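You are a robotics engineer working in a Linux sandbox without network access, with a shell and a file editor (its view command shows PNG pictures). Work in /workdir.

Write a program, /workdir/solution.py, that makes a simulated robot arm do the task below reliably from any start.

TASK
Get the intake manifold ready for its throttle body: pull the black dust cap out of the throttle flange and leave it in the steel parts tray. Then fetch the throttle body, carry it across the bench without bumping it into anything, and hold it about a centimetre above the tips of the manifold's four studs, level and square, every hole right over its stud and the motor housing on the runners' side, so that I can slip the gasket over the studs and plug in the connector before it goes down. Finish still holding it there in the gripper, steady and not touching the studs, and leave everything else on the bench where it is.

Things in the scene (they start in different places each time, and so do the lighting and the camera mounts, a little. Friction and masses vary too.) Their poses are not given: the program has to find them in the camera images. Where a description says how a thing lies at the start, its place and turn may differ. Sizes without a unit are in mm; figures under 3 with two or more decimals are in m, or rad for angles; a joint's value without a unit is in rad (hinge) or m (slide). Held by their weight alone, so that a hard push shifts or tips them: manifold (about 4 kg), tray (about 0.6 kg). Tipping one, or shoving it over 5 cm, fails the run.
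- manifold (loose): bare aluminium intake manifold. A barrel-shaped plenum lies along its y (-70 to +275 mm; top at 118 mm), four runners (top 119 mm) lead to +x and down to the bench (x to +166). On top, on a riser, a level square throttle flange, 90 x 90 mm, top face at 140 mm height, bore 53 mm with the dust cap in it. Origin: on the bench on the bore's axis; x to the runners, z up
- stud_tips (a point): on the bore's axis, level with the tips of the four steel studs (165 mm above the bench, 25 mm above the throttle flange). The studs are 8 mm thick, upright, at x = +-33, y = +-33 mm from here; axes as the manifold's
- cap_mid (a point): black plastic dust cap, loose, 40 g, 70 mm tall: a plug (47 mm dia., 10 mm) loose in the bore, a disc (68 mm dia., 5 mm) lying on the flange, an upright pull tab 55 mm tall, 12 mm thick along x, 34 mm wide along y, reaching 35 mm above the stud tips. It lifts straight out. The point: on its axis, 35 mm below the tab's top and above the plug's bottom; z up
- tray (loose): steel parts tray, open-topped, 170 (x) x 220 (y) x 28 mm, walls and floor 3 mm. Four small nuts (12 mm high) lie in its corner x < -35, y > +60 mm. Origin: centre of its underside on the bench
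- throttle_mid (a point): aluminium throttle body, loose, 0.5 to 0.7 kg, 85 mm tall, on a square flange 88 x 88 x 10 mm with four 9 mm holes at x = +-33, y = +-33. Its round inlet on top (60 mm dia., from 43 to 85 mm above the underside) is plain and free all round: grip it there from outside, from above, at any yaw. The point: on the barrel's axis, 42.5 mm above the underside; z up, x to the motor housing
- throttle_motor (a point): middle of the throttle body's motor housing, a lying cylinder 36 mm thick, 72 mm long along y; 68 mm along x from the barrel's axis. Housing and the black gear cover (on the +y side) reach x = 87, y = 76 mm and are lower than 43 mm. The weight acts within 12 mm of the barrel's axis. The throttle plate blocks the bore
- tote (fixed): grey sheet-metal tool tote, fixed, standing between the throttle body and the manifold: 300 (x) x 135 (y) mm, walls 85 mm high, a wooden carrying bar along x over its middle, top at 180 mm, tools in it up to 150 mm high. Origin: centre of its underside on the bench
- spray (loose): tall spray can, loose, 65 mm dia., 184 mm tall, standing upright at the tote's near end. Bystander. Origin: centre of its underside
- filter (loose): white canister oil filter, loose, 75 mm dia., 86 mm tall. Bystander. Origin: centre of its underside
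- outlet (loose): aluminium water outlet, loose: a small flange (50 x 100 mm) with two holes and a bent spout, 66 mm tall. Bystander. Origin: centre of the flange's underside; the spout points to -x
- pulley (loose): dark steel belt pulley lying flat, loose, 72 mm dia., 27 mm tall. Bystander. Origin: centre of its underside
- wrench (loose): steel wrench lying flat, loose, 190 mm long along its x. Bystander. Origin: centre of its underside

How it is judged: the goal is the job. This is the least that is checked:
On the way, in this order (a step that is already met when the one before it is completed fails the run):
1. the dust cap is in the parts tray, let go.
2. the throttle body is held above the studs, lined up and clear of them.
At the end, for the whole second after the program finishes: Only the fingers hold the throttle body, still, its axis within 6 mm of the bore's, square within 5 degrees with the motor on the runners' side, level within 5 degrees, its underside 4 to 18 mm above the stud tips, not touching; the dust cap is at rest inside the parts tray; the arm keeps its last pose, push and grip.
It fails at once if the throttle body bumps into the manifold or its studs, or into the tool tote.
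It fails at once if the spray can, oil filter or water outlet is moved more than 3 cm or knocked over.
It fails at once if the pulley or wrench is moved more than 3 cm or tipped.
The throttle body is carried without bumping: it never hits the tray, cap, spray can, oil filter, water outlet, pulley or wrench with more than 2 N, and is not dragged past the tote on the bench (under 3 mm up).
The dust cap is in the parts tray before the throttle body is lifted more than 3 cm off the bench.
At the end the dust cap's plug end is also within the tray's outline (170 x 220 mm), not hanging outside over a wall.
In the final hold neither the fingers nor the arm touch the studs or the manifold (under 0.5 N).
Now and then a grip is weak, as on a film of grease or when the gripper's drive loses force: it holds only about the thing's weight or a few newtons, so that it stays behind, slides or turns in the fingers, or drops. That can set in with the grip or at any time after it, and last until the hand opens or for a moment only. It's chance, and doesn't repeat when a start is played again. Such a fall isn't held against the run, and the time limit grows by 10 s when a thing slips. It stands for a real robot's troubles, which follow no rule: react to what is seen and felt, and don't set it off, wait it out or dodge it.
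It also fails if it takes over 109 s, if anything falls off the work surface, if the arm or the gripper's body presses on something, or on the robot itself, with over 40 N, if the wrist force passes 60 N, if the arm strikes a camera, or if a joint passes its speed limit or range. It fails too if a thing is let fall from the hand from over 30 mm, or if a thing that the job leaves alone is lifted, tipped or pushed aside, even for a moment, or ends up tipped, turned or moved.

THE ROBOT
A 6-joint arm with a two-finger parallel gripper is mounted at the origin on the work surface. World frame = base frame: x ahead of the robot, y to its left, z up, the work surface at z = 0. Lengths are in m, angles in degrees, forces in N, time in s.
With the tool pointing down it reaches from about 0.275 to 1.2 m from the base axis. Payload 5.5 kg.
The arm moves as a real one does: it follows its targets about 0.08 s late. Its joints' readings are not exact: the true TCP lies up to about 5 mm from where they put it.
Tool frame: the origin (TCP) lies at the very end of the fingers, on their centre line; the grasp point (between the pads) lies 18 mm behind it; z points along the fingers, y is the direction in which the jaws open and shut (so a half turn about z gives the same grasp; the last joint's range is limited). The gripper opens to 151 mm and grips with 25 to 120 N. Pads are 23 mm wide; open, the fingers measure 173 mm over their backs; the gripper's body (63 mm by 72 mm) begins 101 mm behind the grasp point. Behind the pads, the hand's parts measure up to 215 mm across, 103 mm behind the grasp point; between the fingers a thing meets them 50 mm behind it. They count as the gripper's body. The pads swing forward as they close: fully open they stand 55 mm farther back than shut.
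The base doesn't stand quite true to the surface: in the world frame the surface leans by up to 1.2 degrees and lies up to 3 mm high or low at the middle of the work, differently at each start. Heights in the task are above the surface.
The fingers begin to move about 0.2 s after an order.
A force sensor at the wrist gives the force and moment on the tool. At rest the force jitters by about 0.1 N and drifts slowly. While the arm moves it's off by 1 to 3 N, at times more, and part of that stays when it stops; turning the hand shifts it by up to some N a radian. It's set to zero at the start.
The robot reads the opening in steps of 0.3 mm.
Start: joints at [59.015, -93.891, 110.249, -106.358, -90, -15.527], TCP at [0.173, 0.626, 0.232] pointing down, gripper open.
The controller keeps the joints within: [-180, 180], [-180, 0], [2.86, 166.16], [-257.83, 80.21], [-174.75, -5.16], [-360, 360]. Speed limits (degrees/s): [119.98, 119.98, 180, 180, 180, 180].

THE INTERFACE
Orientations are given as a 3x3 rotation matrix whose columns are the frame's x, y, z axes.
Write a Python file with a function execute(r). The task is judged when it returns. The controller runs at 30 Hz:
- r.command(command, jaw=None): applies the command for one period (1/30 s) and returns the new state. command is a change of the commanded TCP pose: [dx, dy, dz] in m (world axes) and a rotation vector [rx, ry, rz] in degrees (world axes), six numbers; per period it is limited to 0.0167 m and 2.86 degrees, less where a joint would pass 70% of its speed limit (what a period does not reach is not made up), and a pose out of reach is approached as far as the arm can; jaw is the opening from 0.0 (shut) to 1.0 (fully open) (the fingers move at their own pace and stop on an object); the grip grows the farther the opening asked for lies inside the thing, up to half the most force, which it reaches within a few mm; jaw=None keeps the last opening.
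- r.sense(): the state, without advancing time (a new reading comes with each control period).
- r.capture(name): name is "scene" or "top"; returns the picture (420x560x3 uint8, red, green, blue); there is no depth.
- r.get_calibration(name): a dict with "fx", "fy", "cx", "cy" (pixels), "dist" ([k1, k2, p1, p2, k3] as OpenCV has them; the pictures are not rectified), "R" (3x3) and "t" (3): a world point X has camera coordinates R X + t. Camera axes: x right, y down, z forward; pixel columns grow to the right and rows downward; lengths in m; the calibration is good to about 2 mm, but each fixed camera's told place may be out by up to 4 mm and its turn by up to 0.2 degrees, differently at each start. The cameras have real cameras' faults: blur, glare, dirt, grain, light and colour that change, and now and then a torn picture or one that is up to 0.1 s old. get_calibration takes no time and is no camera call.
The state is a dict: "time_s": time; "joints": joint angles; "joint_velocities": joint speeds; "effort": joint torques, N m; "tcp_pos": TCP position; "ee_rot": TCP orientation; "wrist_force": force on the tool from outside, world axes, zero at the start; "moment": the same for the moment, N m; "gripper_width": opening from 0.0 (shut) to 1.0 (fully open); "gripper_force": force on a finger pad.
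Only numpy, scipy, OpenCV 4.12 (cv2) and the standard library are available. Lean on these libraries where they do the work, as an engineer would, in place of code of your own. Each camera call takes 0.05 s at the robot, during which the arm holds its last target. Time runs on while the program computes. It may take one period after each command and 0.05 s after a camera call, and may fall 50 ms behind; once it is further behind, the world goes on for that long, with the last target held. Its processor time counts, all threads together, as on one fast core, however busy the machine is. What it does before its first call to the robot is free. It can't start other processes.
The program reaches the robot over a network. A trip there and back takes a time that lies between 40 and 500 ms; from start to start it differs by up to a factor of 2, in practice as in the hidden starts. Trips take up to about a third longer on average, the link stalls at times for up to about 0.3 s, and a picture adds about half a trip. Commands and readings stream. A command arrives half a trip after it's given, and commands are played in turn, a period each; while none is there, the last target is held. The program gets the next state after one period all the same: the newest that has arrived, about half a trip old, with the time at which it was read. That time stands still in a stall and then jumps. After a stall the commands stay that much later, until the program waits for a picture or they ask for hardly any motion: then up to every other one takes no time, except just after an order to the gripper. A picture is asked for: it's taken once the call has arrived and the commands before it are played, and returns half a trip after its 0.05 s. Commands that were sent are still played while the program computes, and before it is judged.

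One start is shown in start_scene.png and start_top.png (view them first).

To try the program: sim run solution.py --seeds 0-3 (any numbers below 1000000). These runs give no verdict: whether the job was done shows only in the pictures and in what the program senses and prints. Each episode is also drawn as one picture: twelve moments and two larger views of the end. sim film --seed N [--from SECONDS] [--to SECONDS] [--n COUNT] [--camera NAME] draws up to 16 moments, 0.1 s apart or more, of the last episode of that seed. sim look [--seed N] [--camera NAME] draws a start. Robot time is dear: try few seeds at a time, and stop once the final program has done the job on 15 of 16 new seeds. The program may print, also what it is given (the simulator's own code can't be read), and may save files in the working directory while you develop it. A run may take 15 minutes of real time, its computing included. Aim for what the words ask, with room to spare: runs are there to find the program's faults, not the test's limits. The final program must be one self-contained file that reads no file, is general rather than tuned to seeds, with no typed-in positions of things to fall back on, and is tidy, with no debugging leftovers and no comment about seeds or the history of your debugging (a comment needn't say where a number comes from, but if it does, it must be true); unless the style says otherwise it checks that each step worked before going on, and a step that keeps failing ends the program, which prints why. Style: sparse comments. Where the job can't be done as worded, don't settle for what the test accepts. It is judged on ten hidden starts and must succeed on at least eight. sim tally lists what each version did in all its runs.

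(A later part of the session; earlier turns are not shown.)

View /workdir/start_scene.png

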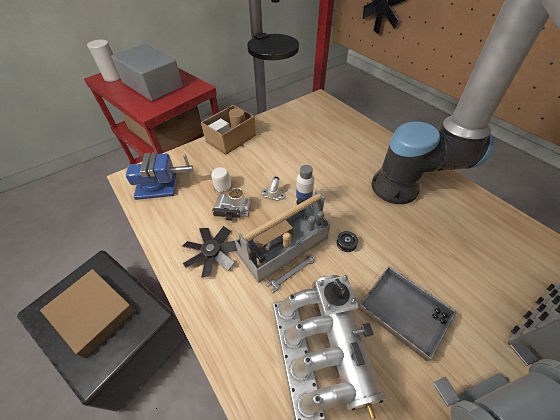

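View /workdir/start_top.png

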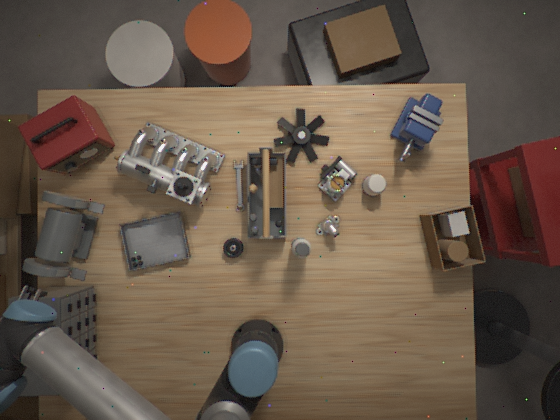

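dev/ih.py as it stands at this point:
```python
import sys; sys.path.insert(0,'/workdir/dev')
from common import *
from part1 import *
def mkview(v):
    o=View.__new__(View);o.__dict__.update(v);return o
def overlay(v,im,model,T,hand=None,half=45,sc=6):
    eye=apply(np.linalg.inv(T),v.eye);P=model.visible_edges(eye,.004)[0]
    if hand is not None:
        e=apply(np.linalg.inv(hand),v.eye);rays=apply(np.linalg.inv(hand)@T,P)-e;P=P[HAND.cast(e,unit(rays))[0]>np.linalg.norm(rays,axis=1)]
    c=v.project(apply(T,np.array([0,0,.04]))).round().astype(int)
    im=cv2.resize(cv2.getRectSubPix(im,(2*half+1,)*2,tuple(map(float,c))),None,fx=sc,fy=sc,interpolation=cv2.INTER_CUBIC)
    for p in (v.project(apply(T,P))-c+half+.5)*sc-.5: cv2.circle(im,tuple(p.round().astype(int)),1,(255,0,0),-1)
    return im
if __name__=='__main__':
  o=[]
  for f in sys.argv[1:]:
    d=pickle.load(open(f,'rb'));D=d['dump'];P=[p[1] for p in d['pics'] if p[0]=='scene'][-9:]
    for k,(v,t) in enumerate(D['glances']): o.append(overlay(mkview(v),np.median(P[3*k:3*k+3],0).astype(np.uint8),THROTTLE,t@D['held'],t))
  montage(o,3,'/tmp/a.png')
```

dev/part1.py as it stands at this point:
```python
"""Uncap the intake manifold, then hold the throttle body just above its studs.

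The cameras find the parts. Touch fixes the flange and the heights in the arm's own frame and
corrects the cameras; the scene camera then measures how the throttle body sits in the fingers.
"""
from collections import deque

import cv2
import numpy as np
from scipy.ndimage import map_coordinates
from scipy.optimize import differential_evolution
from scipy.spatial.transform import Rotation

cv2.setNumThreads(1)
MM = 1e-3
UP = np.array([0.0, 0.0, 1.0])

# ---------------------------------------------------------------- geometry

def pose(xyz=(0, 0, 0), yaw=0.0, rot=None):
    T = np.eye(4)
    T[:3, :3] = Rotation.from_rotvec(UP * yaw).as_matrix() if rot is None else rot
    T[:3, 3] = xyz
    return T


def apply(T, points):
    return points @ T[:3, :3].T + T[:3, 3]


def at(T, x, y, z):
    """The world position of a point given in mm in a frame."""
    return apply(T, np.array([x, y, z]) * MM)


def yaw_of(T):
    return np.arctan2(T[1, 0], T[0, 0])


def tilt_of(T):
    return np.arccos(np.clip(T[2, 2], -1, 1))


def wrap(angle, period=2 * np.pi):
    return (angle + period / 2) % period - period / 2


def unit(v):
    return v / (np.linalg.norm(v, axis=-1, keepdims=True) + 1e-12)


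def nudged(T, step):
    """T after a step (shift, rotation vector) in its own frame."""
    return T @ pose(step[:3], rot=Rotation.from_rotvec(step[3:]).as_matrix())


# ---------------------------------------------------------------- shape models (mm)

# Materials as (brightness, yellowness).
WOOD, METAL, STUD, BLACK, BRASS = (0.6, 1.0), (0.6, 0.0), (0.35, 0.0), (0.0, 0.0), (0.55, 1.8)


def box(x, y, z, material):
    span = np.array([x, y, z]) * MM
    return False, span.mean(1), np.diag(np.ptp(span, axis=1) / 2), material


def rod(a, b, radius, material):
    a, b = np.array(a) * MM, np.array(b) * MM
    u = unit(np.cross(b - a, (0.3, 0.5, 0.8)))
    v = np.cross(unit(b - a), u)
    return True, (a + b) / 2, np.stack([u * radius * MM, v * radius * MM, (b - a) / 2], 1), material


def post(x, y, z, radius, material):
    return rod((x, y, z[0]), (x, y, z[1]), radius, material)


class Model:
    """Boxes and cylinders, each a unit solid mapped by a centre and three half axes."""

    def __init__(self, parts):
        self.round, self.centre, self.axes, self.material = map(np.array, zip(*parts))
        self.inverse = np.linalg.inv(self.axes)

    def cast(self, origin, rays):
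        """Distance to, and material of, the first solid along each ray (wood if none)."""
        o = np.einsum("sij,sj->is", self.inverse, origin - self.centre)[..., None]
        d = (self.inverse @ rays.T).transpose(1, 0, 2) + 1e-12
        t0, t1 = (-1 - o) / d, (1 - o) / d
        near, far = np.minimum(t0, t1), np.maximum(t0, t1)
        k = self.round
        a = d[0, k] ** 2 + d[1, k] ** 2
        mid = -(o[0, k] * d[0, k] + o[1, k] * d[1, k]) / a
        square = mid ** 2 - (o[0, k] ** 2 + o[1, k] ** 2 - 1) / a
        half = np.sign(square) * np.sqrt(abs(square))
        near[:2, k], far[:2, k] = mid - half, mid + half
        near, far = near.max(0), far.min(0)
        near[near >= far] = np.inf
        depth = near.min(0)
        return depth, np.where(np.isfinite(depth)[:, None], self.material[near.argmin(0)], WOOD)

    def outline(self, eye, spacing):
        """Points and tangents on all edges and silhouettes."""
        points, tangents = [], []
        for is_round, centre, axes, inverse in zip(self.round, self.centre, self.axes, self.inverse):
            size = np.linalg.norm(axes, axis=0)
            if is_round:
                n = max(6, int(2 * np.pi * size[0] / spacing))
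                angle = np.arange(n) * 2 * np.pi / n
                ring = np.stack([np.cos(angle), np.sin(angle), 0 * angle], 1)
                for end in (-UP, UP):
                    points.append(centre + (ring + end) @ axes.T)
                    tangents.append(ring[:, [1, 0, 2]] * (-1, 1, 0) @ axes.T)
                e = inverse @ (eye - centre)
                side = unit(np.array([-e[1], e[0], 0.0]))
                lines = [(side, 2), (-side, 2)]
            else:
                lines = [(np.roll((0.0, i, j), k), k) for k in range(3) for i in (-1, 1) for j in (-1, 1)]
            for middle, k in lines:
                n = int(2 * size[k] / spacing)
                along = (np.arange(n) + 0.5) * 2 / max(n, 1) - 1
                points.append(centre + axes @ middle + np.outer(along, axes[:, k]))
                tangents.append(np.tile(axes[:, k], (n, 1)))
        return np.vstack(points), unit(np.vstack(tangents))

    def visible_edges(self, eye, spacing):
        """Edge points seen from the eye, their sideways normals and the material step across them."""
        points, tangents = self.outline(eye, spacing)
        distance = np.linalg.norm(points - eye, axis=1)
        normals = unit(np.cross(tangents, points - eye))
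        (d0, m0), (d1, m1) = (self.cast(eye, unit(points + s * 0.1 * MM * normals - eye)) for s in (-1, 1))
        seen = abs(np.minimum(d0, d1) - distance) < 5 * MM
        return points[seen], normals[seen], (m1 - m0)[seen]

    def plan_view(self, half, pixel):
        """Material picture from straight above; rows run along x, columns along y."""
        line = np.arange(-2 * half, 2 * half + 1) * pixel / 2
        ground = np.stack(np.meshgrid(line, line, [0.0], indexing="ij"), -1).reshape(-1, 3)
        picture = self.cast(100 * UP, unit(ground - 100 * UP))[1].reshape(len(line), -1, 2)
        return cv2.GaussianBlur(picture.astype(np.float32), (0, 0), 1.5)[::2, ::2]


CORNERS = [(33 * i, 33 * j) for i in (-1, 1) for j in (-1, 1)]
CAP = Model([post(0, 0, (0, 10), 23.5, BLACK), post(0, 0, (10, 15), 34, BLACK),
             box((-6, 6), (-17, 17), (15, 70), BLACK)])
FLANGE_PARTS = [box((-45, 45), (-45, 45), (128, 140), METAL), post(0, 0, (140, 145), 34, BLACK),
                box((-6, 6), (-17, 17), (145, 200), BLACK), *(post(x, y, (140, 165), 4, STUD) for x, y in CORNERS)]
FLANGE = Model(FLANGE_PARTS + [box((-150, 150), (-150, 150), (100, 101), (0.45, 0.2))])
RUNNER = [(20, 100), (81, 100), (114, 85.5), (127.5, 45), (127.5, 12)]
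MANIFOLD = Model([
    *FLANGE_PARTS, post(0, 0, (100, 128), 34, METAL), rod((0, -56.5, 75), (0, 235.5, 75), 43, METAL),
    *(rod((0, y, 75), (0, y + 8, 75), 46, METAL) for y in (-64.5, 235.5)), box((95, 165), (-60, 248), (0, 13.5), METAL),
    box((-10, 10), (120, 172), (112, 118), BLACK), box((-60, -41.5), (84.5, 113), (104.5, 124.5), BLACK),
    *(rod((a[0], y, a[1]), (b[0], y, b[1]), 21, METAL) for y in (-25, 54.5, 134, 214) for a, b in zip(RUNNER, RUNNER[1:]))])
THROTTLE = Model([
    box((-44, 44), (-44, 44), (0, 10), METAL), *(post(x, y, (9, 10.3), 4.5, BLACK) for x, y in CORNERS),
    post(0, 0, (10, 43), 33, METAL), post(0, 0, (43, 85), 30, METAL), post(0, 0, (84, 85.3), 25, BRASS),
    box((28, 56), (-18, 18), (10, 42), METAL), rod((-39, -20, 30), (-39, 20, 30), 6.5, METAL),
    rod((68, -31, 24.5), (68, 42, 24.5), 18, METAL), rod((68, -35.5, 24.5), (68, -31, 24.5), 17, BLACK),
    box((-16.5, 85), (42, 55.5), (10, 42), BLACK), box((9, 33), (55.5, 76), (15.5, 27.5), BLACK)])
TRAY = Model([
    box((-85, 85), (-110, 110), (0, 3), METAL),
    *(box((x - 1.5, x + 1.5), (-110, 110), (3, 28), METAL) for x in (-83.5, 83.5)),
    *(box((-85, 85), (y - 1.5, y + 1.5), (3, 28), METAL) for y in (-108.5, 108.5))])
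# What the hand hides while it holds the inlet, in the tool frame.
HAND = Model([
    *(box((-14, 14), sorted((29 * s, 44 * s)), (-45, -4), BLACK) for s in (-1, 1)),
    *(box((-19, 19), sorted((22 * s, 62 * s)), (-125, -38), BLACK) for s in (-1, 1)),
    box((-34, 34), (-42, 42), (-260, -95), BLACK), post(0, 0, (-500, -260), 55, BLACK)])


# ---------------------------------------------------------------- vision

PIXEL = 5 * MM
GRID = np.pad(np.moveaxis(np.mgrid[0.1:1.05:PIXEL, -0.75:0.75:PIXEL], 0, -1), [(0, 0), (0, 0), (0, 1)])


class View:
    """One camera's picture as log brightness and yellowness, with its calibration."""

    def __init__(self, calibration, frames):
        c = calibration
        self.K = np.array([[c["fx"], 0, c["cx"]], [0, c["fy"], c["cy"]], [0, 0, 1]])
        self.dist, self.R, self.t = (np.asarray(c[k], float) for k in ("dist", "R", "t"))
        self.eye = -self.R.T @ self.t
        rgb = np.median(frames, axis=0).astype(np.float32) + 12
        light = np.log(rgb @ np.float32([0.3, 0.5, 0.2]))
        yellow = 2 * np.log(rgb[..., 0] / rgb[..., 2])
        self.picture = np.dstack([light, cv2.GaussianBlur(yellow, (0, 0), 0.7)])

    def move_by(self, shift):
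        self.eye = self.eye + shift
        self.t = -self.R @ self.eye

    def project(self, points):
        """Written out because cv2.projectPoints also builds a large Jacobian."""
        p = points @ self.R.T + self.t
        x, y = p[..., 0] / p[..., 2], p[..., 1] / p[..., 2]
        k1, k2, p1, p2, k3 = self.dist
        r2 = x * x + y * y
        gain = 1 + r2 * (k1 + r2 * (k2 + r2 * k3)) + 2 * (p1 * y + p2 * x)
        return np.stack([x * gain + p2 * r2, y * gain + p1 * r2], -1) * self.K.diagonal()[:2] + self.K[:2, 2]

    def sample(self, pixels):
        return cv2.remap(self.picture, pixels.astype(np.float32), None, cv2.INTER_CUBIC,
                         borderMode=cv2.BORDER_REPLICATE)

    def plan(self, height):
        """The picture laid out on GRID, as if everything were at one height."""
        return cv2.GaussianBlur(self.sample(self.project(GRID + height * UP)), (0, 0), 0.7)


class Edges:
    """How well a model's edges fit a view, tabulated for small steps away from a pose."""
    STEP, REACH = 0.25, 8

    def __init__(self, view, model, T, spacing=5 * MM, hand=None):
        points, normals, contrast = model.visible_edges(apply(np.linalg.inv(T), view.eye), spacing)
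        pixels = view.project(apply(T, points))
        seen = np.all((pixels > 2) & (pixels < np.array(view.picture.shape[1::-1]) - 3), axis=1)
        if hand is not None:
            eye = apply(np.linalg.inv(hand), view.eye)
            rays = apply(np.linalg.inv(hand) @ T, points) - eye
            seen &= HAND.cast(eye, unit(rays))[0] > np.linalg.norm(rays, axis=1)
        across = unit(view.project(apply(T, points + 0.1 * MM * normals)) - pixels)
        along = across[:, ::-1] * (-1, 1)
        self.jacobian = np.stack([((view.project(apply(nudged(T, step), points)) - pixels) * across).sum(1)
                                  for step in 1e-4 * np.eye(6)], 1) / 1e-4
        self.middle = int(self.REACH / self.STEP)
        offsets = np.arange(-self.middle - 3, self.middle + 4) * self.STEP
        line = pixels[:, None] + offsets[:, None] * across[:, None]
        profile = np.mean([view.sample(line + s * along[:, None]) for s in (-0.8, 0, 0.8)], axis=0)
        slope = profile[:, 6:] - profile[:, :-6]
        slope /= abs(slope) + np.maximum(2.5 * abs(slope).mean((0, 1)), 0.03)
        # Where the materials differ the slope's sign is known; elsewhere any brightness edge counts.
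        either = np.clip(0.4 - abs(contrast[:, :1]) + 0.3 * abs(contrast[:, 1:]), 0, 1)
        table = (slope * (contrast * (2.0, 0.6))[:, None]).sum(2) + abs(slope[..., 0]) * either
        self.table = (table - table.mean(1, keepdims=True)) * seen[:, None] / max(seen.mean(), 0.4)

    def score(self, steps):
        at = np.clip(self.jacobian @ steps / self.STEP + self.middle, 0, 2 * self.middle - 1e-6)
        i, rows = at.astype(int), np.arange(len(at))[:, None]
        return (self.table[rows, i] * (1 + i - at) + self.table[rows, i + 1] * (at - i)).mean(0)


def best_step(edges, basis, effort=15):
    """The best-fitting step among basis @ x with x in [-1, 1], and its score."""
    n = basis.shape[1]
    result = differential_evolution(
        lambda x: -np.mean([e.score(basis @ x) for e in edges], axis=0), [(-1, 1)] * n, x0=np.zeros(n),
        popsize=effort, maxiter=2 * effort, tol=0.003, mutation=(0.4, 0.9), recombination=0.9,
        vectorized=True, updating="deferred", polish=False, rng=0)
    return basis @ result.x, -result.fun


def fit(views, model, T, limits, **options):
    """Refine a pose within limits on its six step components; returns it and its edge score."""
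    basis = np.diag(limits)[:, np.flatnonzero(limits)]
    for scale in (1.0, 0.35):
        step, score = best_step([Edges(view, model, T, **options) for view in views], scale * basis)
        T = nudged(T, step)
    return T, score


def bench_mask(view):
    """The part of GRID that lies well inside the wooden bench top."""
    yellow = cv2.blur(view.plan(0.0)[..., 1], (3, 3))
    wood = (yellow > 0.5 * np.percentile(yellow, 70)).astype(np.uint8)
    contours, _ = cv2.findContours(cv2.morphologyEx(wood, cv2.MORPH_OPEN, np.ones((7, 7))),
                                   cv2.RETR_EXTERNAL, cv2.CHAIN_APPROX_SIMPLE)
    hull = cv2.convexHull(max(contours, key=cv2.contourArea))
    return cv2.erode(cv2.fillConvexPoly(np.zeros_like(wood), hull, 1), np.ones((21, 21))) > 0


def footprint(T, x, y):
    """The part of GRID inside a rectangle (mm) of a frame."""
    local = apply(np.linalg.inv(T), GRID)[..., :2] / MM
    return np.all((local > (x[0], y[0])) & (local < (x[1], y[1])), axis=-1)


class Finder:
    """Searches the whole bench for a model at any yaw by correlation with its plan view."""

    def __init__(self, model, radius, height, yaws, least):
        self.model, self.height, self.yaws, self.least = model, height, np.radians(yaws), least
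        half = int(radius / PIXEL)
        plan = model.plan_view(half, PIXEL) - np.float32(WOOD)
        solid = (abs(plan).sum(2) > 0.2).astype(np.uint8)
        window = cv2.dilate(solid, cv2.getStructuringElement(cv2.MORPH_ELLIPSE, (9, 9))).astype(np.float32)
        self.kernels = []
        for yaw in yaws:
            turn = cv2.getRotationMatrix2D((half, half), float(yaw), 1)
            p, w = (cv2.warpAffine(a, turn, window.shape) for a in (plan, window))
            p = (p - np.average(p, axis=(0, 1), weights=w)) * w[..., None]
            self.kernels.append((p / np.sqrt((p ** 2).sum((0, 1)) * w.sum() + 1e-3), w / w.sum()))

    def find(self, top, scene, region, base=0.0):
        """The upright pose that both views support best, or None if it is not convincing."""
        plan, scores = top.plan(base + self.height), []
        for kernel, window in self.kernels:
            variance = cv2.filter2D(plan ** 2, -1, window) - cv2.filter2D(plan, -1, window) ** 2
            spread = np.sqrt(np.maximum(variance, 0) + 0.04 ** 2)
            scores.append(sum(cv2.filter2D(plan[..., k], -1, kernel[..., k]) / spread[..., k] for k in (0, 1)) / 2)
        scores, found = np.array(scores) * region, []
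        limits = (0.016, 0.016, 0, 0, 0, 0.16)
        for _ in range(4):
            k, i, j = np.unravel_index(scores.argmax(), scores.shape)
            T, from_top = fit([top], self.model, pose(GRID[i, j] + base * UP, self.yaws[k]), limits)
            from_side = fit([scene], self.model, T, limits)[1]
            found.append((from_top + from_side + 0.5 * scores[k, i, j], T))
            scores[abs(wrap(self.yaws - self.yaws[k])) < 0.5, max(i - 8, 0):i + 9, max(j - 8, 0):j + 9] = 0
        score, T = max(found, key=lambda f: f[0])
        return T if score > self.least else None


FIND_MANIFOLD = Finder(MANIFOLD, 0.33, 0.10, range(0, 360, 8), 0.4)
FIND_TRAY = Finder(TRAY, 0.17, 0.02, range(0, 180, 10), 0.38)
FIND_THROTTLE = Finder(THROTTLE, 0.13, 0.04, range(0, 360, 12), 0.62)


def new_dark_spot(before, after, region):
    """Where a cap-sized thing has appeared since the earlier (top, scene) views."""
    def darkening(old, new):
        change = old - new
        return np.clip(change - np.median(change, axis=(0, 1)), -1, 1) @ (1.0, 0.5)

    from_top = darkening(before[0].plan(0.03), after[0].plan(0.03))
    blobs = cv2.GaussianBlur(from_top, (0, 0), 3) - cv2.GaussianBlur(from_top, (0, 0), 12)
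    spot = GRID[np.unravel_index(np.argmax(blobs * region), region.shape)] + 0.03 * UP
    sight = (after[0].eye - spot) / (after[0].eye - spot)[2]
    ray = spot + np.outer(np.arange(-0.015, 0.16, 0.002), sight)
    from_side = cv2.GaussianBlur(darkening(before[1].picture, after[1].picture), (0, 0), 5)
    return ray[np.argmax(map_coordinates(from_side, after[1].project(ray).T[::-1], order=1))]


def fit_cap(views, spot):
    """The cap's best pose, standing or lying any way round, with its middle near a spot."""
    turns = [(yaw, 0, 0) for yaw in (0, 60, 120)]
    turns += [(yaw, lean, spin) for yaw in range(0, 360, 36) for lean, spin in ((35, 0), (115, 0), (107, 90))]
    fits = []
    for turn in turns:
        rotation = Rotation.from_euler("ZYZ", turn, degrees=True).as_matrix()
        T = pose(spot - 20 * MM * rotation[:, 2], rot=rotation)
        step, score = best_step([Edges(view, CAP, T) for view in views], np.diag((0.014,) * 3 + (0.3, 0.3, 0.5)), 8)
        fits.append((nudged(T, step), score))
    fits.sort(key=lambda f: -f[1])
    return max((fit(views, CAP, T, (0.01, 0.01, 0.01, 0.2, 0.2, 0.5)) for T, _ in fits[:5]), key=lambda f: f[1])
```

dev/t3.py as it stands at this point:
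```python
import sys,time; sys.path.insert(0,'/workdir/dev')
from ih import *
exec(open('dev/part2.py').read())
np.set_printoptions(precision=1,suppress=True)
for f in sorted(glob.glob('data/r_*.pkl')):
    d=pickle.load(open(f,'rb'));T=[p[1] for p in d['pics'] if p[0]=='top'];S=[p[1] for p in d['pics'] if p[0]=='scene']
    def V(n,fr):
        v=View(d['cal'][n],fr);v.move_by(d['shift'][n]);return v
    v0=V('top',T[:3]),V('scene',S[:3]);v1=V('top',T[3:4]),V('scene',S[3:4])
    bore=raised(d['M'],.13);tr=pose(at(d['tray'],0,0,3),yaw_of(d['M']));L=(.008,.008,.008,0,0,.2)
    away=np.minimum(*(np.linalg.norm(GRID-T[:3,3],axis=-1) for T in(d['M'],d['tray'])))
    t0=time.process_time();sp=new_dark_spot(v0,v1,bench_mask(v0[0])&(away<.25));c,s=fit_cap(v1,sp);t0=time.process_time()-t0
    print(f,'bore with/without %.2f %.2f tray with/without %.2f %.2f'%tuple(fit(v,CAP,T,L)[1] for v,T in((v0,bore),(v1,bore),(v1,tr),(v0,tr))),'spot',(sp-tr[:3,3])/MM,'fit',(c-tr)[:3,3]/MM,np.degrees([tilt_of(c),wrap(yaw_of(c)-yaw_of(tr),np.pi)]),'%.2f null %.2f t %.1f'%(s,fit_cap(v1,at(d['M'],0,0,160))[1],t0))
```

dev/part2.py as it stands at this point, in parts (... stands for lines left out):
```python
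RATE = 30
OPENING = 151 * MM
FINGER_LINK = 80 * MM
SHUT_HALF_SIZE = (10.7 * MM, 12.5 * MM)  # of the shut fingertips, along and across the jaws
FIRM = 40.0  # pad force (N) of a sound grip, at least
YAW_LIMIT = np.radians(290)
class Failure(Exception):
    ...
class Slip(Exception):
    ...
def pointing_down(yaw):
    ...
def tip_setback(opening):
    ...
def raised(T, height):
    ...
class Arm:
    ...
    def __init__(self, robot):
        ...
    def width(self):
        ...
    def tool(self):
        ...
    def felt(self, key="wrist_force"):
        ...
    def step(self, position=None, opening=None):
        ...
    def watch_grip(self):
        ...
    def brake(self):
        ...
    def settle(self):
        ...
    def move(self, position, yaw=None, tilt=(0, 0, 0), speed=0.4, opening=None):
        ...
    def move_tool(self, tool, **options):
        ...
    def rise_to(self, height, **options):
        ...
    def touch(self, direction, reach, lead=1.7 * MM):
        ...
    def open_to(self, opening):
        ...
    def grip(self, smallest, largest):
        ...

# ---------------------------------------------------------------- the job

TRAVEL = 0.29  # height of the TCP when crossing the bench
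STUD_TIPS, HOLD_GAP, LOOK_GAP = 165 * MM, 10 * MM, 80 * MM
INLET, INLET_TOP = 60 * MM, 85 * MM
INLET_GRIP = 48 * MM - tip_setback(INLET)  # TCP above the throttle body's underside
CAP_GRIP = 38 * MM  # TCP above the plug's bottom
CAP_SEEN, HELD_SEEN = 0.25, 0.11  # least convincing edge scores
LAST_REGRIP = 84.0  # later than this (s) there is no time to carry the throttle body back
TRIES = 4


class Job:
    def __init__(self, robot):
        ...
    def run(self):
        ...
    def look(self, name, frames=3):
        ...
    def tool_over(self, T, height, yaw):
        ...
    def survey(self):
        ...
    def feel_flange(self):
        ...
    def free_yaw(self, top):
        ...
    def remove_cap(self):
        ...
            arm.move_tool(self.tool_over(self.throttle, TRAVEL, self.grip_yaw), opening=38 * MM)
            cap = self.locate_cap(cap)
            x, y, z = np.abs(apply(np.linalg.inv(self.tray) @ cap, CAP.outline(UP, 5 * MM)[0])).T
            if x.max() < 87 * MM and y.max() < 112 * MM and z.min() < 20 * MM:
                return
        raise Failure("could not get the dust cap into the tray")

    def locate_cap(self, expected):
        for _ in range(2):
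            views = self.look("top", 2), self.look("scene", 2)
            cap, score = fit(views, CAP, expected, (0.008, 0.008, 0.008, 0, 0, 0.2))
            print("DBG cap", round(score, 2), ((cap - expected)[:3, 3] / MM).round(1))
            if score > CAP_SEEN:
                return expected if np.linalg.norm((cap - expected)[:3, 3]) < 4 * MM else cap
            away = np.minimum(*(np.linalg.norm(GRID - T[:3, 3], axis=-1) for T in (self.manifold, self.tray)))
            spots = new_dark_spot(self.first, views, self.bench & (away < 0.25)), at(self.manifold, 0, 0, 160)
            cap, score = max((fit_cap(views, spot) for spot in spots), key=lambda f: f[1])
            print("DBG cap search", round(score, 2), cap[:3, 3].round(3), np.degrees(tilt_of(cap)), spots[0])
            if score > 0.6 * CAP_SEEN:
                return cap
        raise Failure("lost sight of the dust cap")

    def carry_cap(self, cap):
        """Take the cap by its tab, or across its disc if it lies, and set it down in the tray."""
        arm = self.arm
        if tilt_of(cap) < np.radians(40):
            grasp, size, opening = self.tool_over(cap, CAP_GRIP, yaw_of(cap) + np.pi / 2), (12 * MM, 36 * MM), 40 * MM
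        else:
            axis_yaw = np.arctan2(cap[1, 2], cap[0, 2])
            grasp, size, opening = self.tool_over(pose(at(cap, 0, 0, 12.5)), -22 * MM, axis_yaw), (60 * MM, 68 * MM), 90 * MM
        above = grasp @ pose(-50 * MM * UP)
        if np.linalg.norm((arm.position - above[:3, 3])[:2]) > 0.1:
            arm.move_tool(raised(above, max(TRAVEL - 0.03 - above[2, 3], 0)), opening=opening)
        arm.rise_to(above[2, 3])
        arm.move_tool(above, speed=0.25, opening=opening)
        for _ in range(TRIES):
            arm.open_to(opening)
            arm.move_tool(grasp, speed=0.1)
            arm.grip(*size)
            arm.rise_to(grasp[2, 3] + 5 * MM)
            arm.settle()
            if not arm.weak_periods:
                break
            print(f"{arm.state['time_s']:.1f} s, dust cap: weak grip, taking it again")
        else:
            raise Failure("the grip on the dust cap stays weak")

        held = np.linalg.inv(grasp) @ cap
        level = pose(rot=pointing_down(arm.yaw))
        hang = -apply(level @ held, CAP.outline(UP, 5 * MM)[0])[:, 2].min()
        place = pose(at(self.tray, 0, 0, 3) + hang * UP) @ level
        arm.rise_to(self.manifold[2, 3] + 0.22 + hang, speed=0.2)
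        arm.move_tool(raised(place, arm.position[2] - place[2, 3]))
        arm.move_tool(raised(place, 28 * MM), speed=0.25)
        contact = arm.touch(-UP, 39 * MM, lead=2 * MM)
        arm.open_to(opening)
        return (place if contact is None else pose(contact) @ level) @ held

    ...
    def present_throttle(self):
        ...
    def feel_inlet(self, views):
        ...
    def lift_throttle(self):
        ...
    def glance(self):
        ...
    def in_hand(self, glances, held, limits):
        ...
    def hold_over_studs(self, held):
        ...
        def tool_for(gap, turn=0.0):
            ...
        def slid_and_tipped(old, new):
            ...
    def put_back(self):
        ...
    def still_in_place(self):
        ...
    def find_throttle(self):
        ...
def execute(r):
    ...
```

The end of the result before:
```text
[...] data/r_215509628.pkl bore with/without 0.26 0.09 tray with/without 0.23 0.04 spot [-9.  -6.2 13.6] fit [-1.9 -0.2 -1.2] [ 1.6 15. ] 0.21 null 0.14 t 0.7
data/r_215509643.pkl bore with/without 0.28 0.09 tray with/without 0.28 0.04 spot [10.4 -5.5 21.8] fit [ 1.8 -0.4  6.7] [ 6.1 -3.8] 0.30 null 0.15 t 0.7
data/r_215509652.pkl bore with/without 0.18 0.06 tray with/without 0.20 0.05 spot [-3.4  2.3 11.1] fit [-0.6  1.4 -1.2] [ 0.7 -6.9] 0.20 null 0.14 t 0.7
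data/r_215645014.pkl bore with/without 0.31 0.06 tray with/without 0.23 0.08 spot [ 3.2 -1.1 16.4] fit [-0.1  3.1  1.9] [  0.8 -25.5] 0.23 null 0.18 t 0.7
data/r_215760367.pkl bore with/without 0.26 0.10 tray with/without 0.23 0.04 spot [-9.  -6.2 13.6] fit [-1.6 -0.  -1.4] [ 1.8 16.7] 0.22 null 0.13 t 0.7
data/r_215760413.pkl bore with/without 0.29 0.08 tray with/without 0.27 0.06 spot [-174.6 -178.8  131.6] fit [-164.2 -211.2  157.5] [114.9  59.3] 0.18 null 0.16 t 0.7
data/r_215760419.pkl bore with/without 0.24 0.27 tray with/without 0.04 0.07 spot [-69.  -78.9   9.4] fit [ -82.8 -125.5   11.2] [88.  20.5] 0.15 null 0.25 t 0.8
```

```bash
cd /workdir; python3 - <<'E'
s=open('dev/part1.py').read()
a=s.index("def new_dark_spot");b=s.index("def fit_cap")
s=s[:a]+'''def new_dark_spot(before, after, region):
    """Where both cameras see that a cap-sized dark thing has appeared, or None."""
    maps = []
    for old, new in zip(before, after):
        change = old.picture - new.picture
        change = np.clip(change - np.median(change[::4, ::4], axis=(0, 1)), -0.8, 0.8) @ (1.0, 0.5)
        maps.append(cv2.GaussianBlur(change, (0, 0), 4) - cv2.GaussianBlur(change, (0, 0), 20))
    points = np.vstack([GRID[region] + height * UP for height in np.arange(0.015, 0.18, 0.005)])
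    top, scene = (map_coordinates(m, view.project(points).T[::-1], order=1).clip(0) for m, view in zip(maps, after))
    strength = np.sqrt(top * scene)
    new_dark_spot.dbg = strength.max()
    return points[strength.argmax()] if strength.max() > 0.15 else None


'''+s[b:]
open('dev/part1.py','w').write(s)
s=open('dev/part2.py').read()
a=s.index("    def locate_cap");b=s.index("        above = grasp @")
s=s[:a]+'''    def locate_cap(self, expected):
        """The cap's pose: where it is expected, back in the bore, or wherever it has fallen."""
        away = np.minimum(*(np.linalg.norm(GRID - T[:3, 3], axis=-1) for T in (self.manifold, self.tray)))
        region = self.bench & (away < 0.28) & (np.linalg.norm(GRID, axis=-1) > 0.275)
        for _ in range(2):
            views = self.look("top", 2), self.look("scene", 2)
            for guess in (expected, raised(self.manifold, 130 * MM)):
                cap, score = fit(views, CAP, guess, (0.008, 0.008, 0.008, 0, 0, 0.2))
                print("DBG cap", round(score, 2), ((cap - guess)[:3, 3] / MM).round(1))
                if score > CAP_SEEN:
                    return guess if np.linalg.norm((cap - guess)[:3, 3]) < 4 * MM else cap
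            spot = new_dark_spot(self.first, views, region)
            cap, score = fit_cap(views, at(self.manifold, 0, 0, 160) if spot is None else spot)
            print("DBG cap search", round(score, 2), cap[:3, 3].round(3), np.degrees(tilt_of(cap)), spot, new_dark_spot.dbg)
            if score > CAP_SEEN:
                return cap
        raise Failure("lost sight of the dust cap")

    def carry_cap(self, cap):
        """Take the cap by its tab, or across its disc if it lies, and set it down in the tray."""
        arm = self.arm
        if tilt_of(cap) < np.radians(45):
            grasp = self.tool_over(pose(at(cap, 0, 0, 38)), 0.0, yaw_of(cap) + np.pi / 2)
            size, opening = (12 * MM, 36 * MM), 40 * MM
        else:
            grasp = self.tool_over(pose(at(cap, 0, 0, 12.5)), -20 * MM, np.arctan2(cap[1, 2], cap[0, 2]))
            size, opening = (60 * MM, 68 * MM), 90 * MM
'''+s[b:]
s=s.replace("above = grasp @ pose(-50 * MM * UP)","above = raised(grasp, 50 * MM)").replace("CAP_GRIP = 38 * MM  # TCP above the plug's bottom\n","").replace("CAP_SEEN, HELD_SEEN = 0.25","CAP_SEEN, HELD_SEEN = 0.145")
open('dev/part2.py','w').write(s)
s=open('dev/t3.py').read()
s=s.replace("(away<.25));c,s=fit_cap(v1,sp)","(away<.28)&(np.linalg.norm(GRID,axis=-1)>.275));print(round(new_dark_spot.dbg,2),end=' ');sp=at(d['M'],0,0,160) if sp is None else sp;c,s=fit_cap(v1,sp)")
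open('dev/t3.py','w').write(s)
E
OPENBLAS_NUM_THREADS=1 python3 dev/t3.py
cat > dev/t4.py <<'E'
import sys,time; sys.path.insert(0,'/workdir/dev')
from ih import *
exec(open('dev/part2.py').read())
np.set_printoptions(precision=1,suppress=True)
for f in sorted(glob.glob('data/r_*.pkl')):
    d=pickle.load(open(f,'rb'));D=d['dump']
    if not D or 'held' not in D:continue
    G=[(mkview(v),t) for v,t in D['glances'][:2]];H=D['held'];print(f)
    for sl,tp in((0,0),(5,0),(10,0),(18,0),(30,0),(0,5),(0,-10),(8,10),(8,-20),(20,20)):
        # describe the true pose as slid and tipped from a made-up earlier one
        P=pose((0,0,-.024));X=P@pose(rot=Rotation.from_rotvec([0,np.radians(tp),0]).as_matrix())@np.linalg.inv(P)@pose((0,0,sl*MM))
        h0=np.linalg.inv(X)@H;t0=time.process_time();h,s=Job.in_hand(None,G,h0,(0.014, 0.02, 0.17, 0.25));E=np.linalg.inv(H)@h
        print('  ',sl,tp,'score %.2f'%s,'err',E[:3,3]/MM,Rotation.from_matrix(E[:3,:3]).as_rotvec(degrees=True),'seen slid %.0f tip %.0f'%((h-h0)[2,3]/MM,np.degrees(tilt_of(np.linalg.inv(h0)@h))),round(time.process_time()-t0,2))
E
OPENBLAS_NUM_THREADS=1 python3 dev/t4.py
```

```text
0.5 data/r_215430000.pkl bore with/without 0.26 0.09 tray with/without 0.23 0.04 spot [ 0.3 -0.4 13.6] fit [-1.7  0.4 -1.5] [1.8 4.8] 0.22 null 0.14 t 0.9
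0.62 data/r_215430028.pkl bore with/without 0.29 0.10 tray with/without 0.28 0.04 spot [10.9 -2.7 20.8] fit [2.5 0.  6.6] [2.7 2.9] 0.30 null 0.16 t 0.9
0.69 data/r_215430029.pkl bore with/without 0.31 0.05 tray with/without 0.24 0.08 spot [ 3.4 -3.5 18.4] fit [0.1 3.6 1.8] [  1.5 -18.8] 0.24 null 0.17 t 0.8
0.45 data/r_215430039.pkl bore with/without 0.18 0.06 tray with/without 0.21 0.05 spot [ 2.4 -1.9 11.1] fit [-0.8  1.9 -0.5] [ 3.  -9.4] 0.21 null 0.14 t 0.9
0.69 data/r_215509597.pkl bore with/without 0.31 0.06 tray with/without 0.25 0.08 spot [ 3.3  1.5 13.3] fit [-0.1  3.5  0.9] [  0.4 -18.9] 0.26 null 0.18 t 0.9
0.52 data/r_215509628.pkl bore with/without 0.26 0.09 tray with/without 0.23 0.04 spot [ 0.3 -0.4 13.6] fit [-2.9  0.9 -1.5] [ 4.7 24.7] 0.20 null 0.14 t 0.8
0.63 data/r_215509643.pkl bore with/without 0.28 0.09 tray with/without 0.28 0.04 spot [10.9 -2.7 20.8] fit [ 3.2 -0.   6.7] [2.1 4.2] 0.31 null 0.15 t 0.8
0.47 data/r_215509652.pkl bore with/without 0.18 0.06 tray with/without 0.20 0.05 spot [ 2.4  3.1 11.1] fit [-0.3  1.5 -1.2] [ 0.6 -5. ] 0.20 null 0.14 t 0.9
0.7 data/r_215645014.pkl bore with/without 0.31 0.06 tray with/without 0.23 0.08 spot [ 3.3 -3.5 18.4] fit [-0.2  3.   1.6] [  1.  -17.4] 0.23 null 0.18 t 0.8
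0.49 data/r_215760367.pkl bore with/without 0.26 0.10 tray with/without 0.23 0.04 spot [ 0.3 -0.4 13.6] fit [-2.   0.4 -1.6] [1.  3.1] 0.23 null 0.13 t 0.8
0.64 data/r_215760413.pkl bore with/without 0.29 0.08 tray with/without 0.27 0.06 spot [-1.9 -0.1 13.6] fit [0.2 1.5 3.7] [2.3 8.5] 0.28 null 0.16 t 0.8
0.06 data/r_215760419.pkl bore with/without 0.24 0.27 tray with/without 0.04 0.07 spot [221.9 -87.  157. ] fit [221.  -87.5 125.2] [ 1.9 11.7] 0.25 null 0.25 t 0.8
data/r_215509597.pkl
   0 0 score 0.19 err [0.8 0.6 0.9] [ 0.5 -0.7  0.1] seen slid -1 tip 1 0.09
   5 0 score 0.18 err [0.7 0.5 1. ] [ 0.4 -0.8 -0.2] seen slid 4 tip 1 0.1
   10 0 score 0.18 err [1.1 0.8 1.2] [ 0.6 -0.8 -0.1] seen slid 9 tip 1 0.09
   18 0 score 0.18 err [1.6 1.2 1.4] [ 1.  -1.3 -0.1] seen slid 17 tip 2 0.09
   30 0 score 0.15 err [0.9 0.7 8.3] [-0.  -0.1 -0.6] seen slid 22 tip 0 0.09
   0 5 score 0.19 err [0.6 0.4 0.7] [ 0.4 -0.5  0.1] seen slid -1 tip 6 0.08
   0 -10 score 0.18 err [0.7 0.5 0.3] [ 0.5 -0.6  0.1] seen slid 2 tip 9 0.09
   8 10 score 0.18 err [-0.3 -0.2 -0.5] [ 0.1 -0.1  0.4] seen slid 9 tip 10 0.1
   8 -20 score 0.14 err [ 6.4  4.7 -2.4] [ 3.7 -4.6 -2.2] seen slid 16 tip 14 0.1
   20 20 score 0.18 err [-0.7 -0.5 -0.7] [-0.4  0.6 -0.1] seen slid 23 tip 19 0.12
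data/r_215509628.pkl
   0 0 score 0.24 err [-0.  -0.3 -1.9] [ 0.3 -0.   0.3] seen slid 2 tip 0 0.08
   5 0 score 0.24 err [ 0.   0.4 -1.7] [ 0.7 -0.  -0.1] seen slid 7 tip 1 0.08
   10 0 score 0.24 err [ 0.1  0.8 -1.8] [ 1.2 -0.1 -0.2] seen slid 12 tip 1 0.08
   18 0 score 0.24 err [-0.  -0.  -2.2] [ 0.6 -0.1  0.2] seen slid 20 tip 1 0.09
   30 0 score 0.20 err [-0.  -0.3  2.9] [-0.8  0.3 -0.4] seen slid 27 tip 1 0.1
   0 5 score 0.23 err [-0.1 -0.8 -2.4] [0.2 0.  0.6] seen slid 2 tip 5 0.09
   0 -10 score 0.24 err [-0.  -0.1 -2.1] [ 0.5 -0.   0.2] seen slid 4 tip 10 0.08
   8 10 score 0.23 err [-0.  -0.2 -2.3] [ 0.4 -0.   0.3] seen slid 10 tip 10 0.09
   8 -20 score 0.25 err [ 0.   0.3 -3.3] [ 1.6 -0.1  0.3] seen slid 17 tip 18 0.09
   20 20 score 0.20 err [-0.1 -1.1 -0.8] [-0.7  0.1  0.5] seen slid 23 tip 19 0.13
data/r_215509652.pkl
   0 0 score 0.16 err [-0.3 -0.2 -1. ] [-0.1  0.2 -0.2] seen slid 1 tip 0 0.08
   5 0 score 0.16 err [ 0.2  0.1 -1.4] [ 0.2 -0.3 -0.2] seen slid 6 tip 0 0.08
   10 0 score 0.16 err [ 0.2  0.1 -1.7] [ 0.3 -0.4 -0.2] seen slid 12 tip 1 0.09
   18 0 score 0.16 err [-0.3 -0.2 -0.9] [-0.1  0.2 -0.2] seen slid 19 tip 0 0.1
   30 0 score 0.15 err [0.  0.  2.8] [-0.7  1.1  0.1] seen slid 27 tip 1 0.13
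   0 5 score 0.15 err [-0.5 -0.3  0.6] [-0.7  1.  -0.3] seen slid -0 tip 4 0.08
   0 -10 score 0.16 err [-0.  -0.  -0.8] [-0.   0.  -0.1] seen slid 2 tip 10 0.09
   8 10 score 0.16 err [-0.2 -0.2 -1.1] [-0.1  0.1 -0.2] seen slid 10 tip 10 0.08
   8 -20 score 0.14 err [ 1.4  1.  -2. ] [ 1.8 -2.9  0.8] seen slid 14 tip 17 0.11
   20 20 score 0.15 err [-0.6 -0.4  3.7] [-1.2  1.7  0. ] seen slid 20 tip 18 0.12
data/r_215645014.pkl
   0 0 score 0.19 err [0.5 0.4 0.6] [ 0.3 -0.4  0.1] seen slid -1 tip 1 0.08
   5 0 score 0.19 err [0.6 0.4 0.7] [ 0.3 -0.5  0. ] seen slid 4 tip 1 0.08
   10 0 score 0.19 err [0.5 0.4 0.3] [ 0.4 -0.6  0. ] seen slid 10 tip 1 0.08
   18 0 score 0.18 err [0.5 0.4 1.7] [ 0.1 -0.2  0. ] seen slid 16 tip 0 0.09
   30 0 score 0.18 err [1.  0.8 3.1] [ 0.4 -0.6 -0.2] seen slid 27 tip 1 0.1
   0 5 score 0.19 err [ 0.5  0.3 -0.2] [ 0.5 -0.6  0. ] seen slid 0 tip 6 0.09
   0 -10 score 0.19 err [0.3 0.2 1.3] [ 0.2 -0.3 -0. ] seen slid 1 tip 10 0.09
   8 10 score 0.19 err [-0.3 -0.2  0. ] [ 0.  -0.   0.3] seen slid 8 tip 10 0.09
   8 -20 score 0.14 err [ 2.7  2.  -3.7] [ 3.5 -4.8  0.5] seen slid 17 tip 14 0.1
   20 20 score 0.18 err [-1.  -0.8 -1.7] [-0.4  0.5 -0. ] seen slid 24 tip 19 0.13
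data/r_215760367.pkl
   0 0 score 0.23 err [-0. -0. -2.] [ 0.6 -0.   0.1] seen slid 2 tip 1 0.08
   5 0 score 0.23 err [ 0.   0.3 -2.2] [ 0.9 -0.1 -0. ] seen slid 7 tip 1 0.09
   10 0 score 0.23 err [ 0.   0.6 -2.5] [ 1.3 -0.1 -0.1] seen slid 13 tip 1 0.09
   18 0 score 0.23 err [-0.  -0.2 -2.4] [ 0.5 -0.   0.2] seen slid 20 tip 0 0.1
   30 0 score 0.20 err [-0.  -0.5  2.9] [-0.8  0.3 -0.5] seen slid 27 tip 1 0.12
   0 5 score 0.23 err [-0.1 -0.8 -2.3] [0.1 0.  0.4] seen slid 2 tip 5 0.09
   0 -10 score 0.23 err [-0.  -0.5 -1.9] [ 0.3 -0.   0.3] seen slid 4 tip 10 0.09
   8 10 score 0.23 err [-0.  -0.5 -2.1] [ 0.3 -0.   0.4] seen slid 10 tip 10 0.1
   8 -20 score 0.24 err [ 0.   0.1 -3.8] [ 1.5 -0.1  0.3] seen slid 18 tip 18 0.1
   20 20 score 0.21 err [-0.1 -1.4 -1.5] [-0.7  0.   0.5] seen slid 24 tip 19 0.12
data/r_215760413.pkl
   0 0 score 0.17 err [-0.6  0.3  1.2] [0.2 0.4 0.1] seen slid -1 tip 0 0.08
   5 0 score 0.17 err [-0.6  0.3  1.6] [0.2 0.3 0.2] seen slid 3 tip 0 0.09
   10 0 score 0.17 err [-0.6  0.3  1.6] [0.3 0.5 0.3] seen slid 8 tip 1 0.09
   18 0 score 0.17 err [-0.5  0.3  2. ] [0.3 0.5 0.6] seen slid 16 tip 1 0.09
   30 0 score 0.15 err [-1.5  0.8  4.2] [1.2 2.7 0.6] seen slid 26 tip 3 0.11
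   0 5 score 0.17 err [-0.5  0.3  1. ] [0.2 0.5 0.3] seen slid -1 tip 6 0.09
   0 -10 score 0.17 err [-0.4  0.2  1.3] [0.2 0.2 0.3] seen slid -0 tip 10 0.09
   8 10 score 0.16 err [-0.6  0.3  0.6] [0.6 0.3 0. ] seen slid 8 tip 10 0.1
   8 -20 score 0.15 err [-0.7  0.4 -0.2] [ 0.1  0.9 -0.7] seen slid 12 tip 19 0.11
   20 20 score 0.17 err [ 0.1 -0.1  1.8] [-0.5 -0.5  0.6] seen slid 22 tip 19 0.12
```

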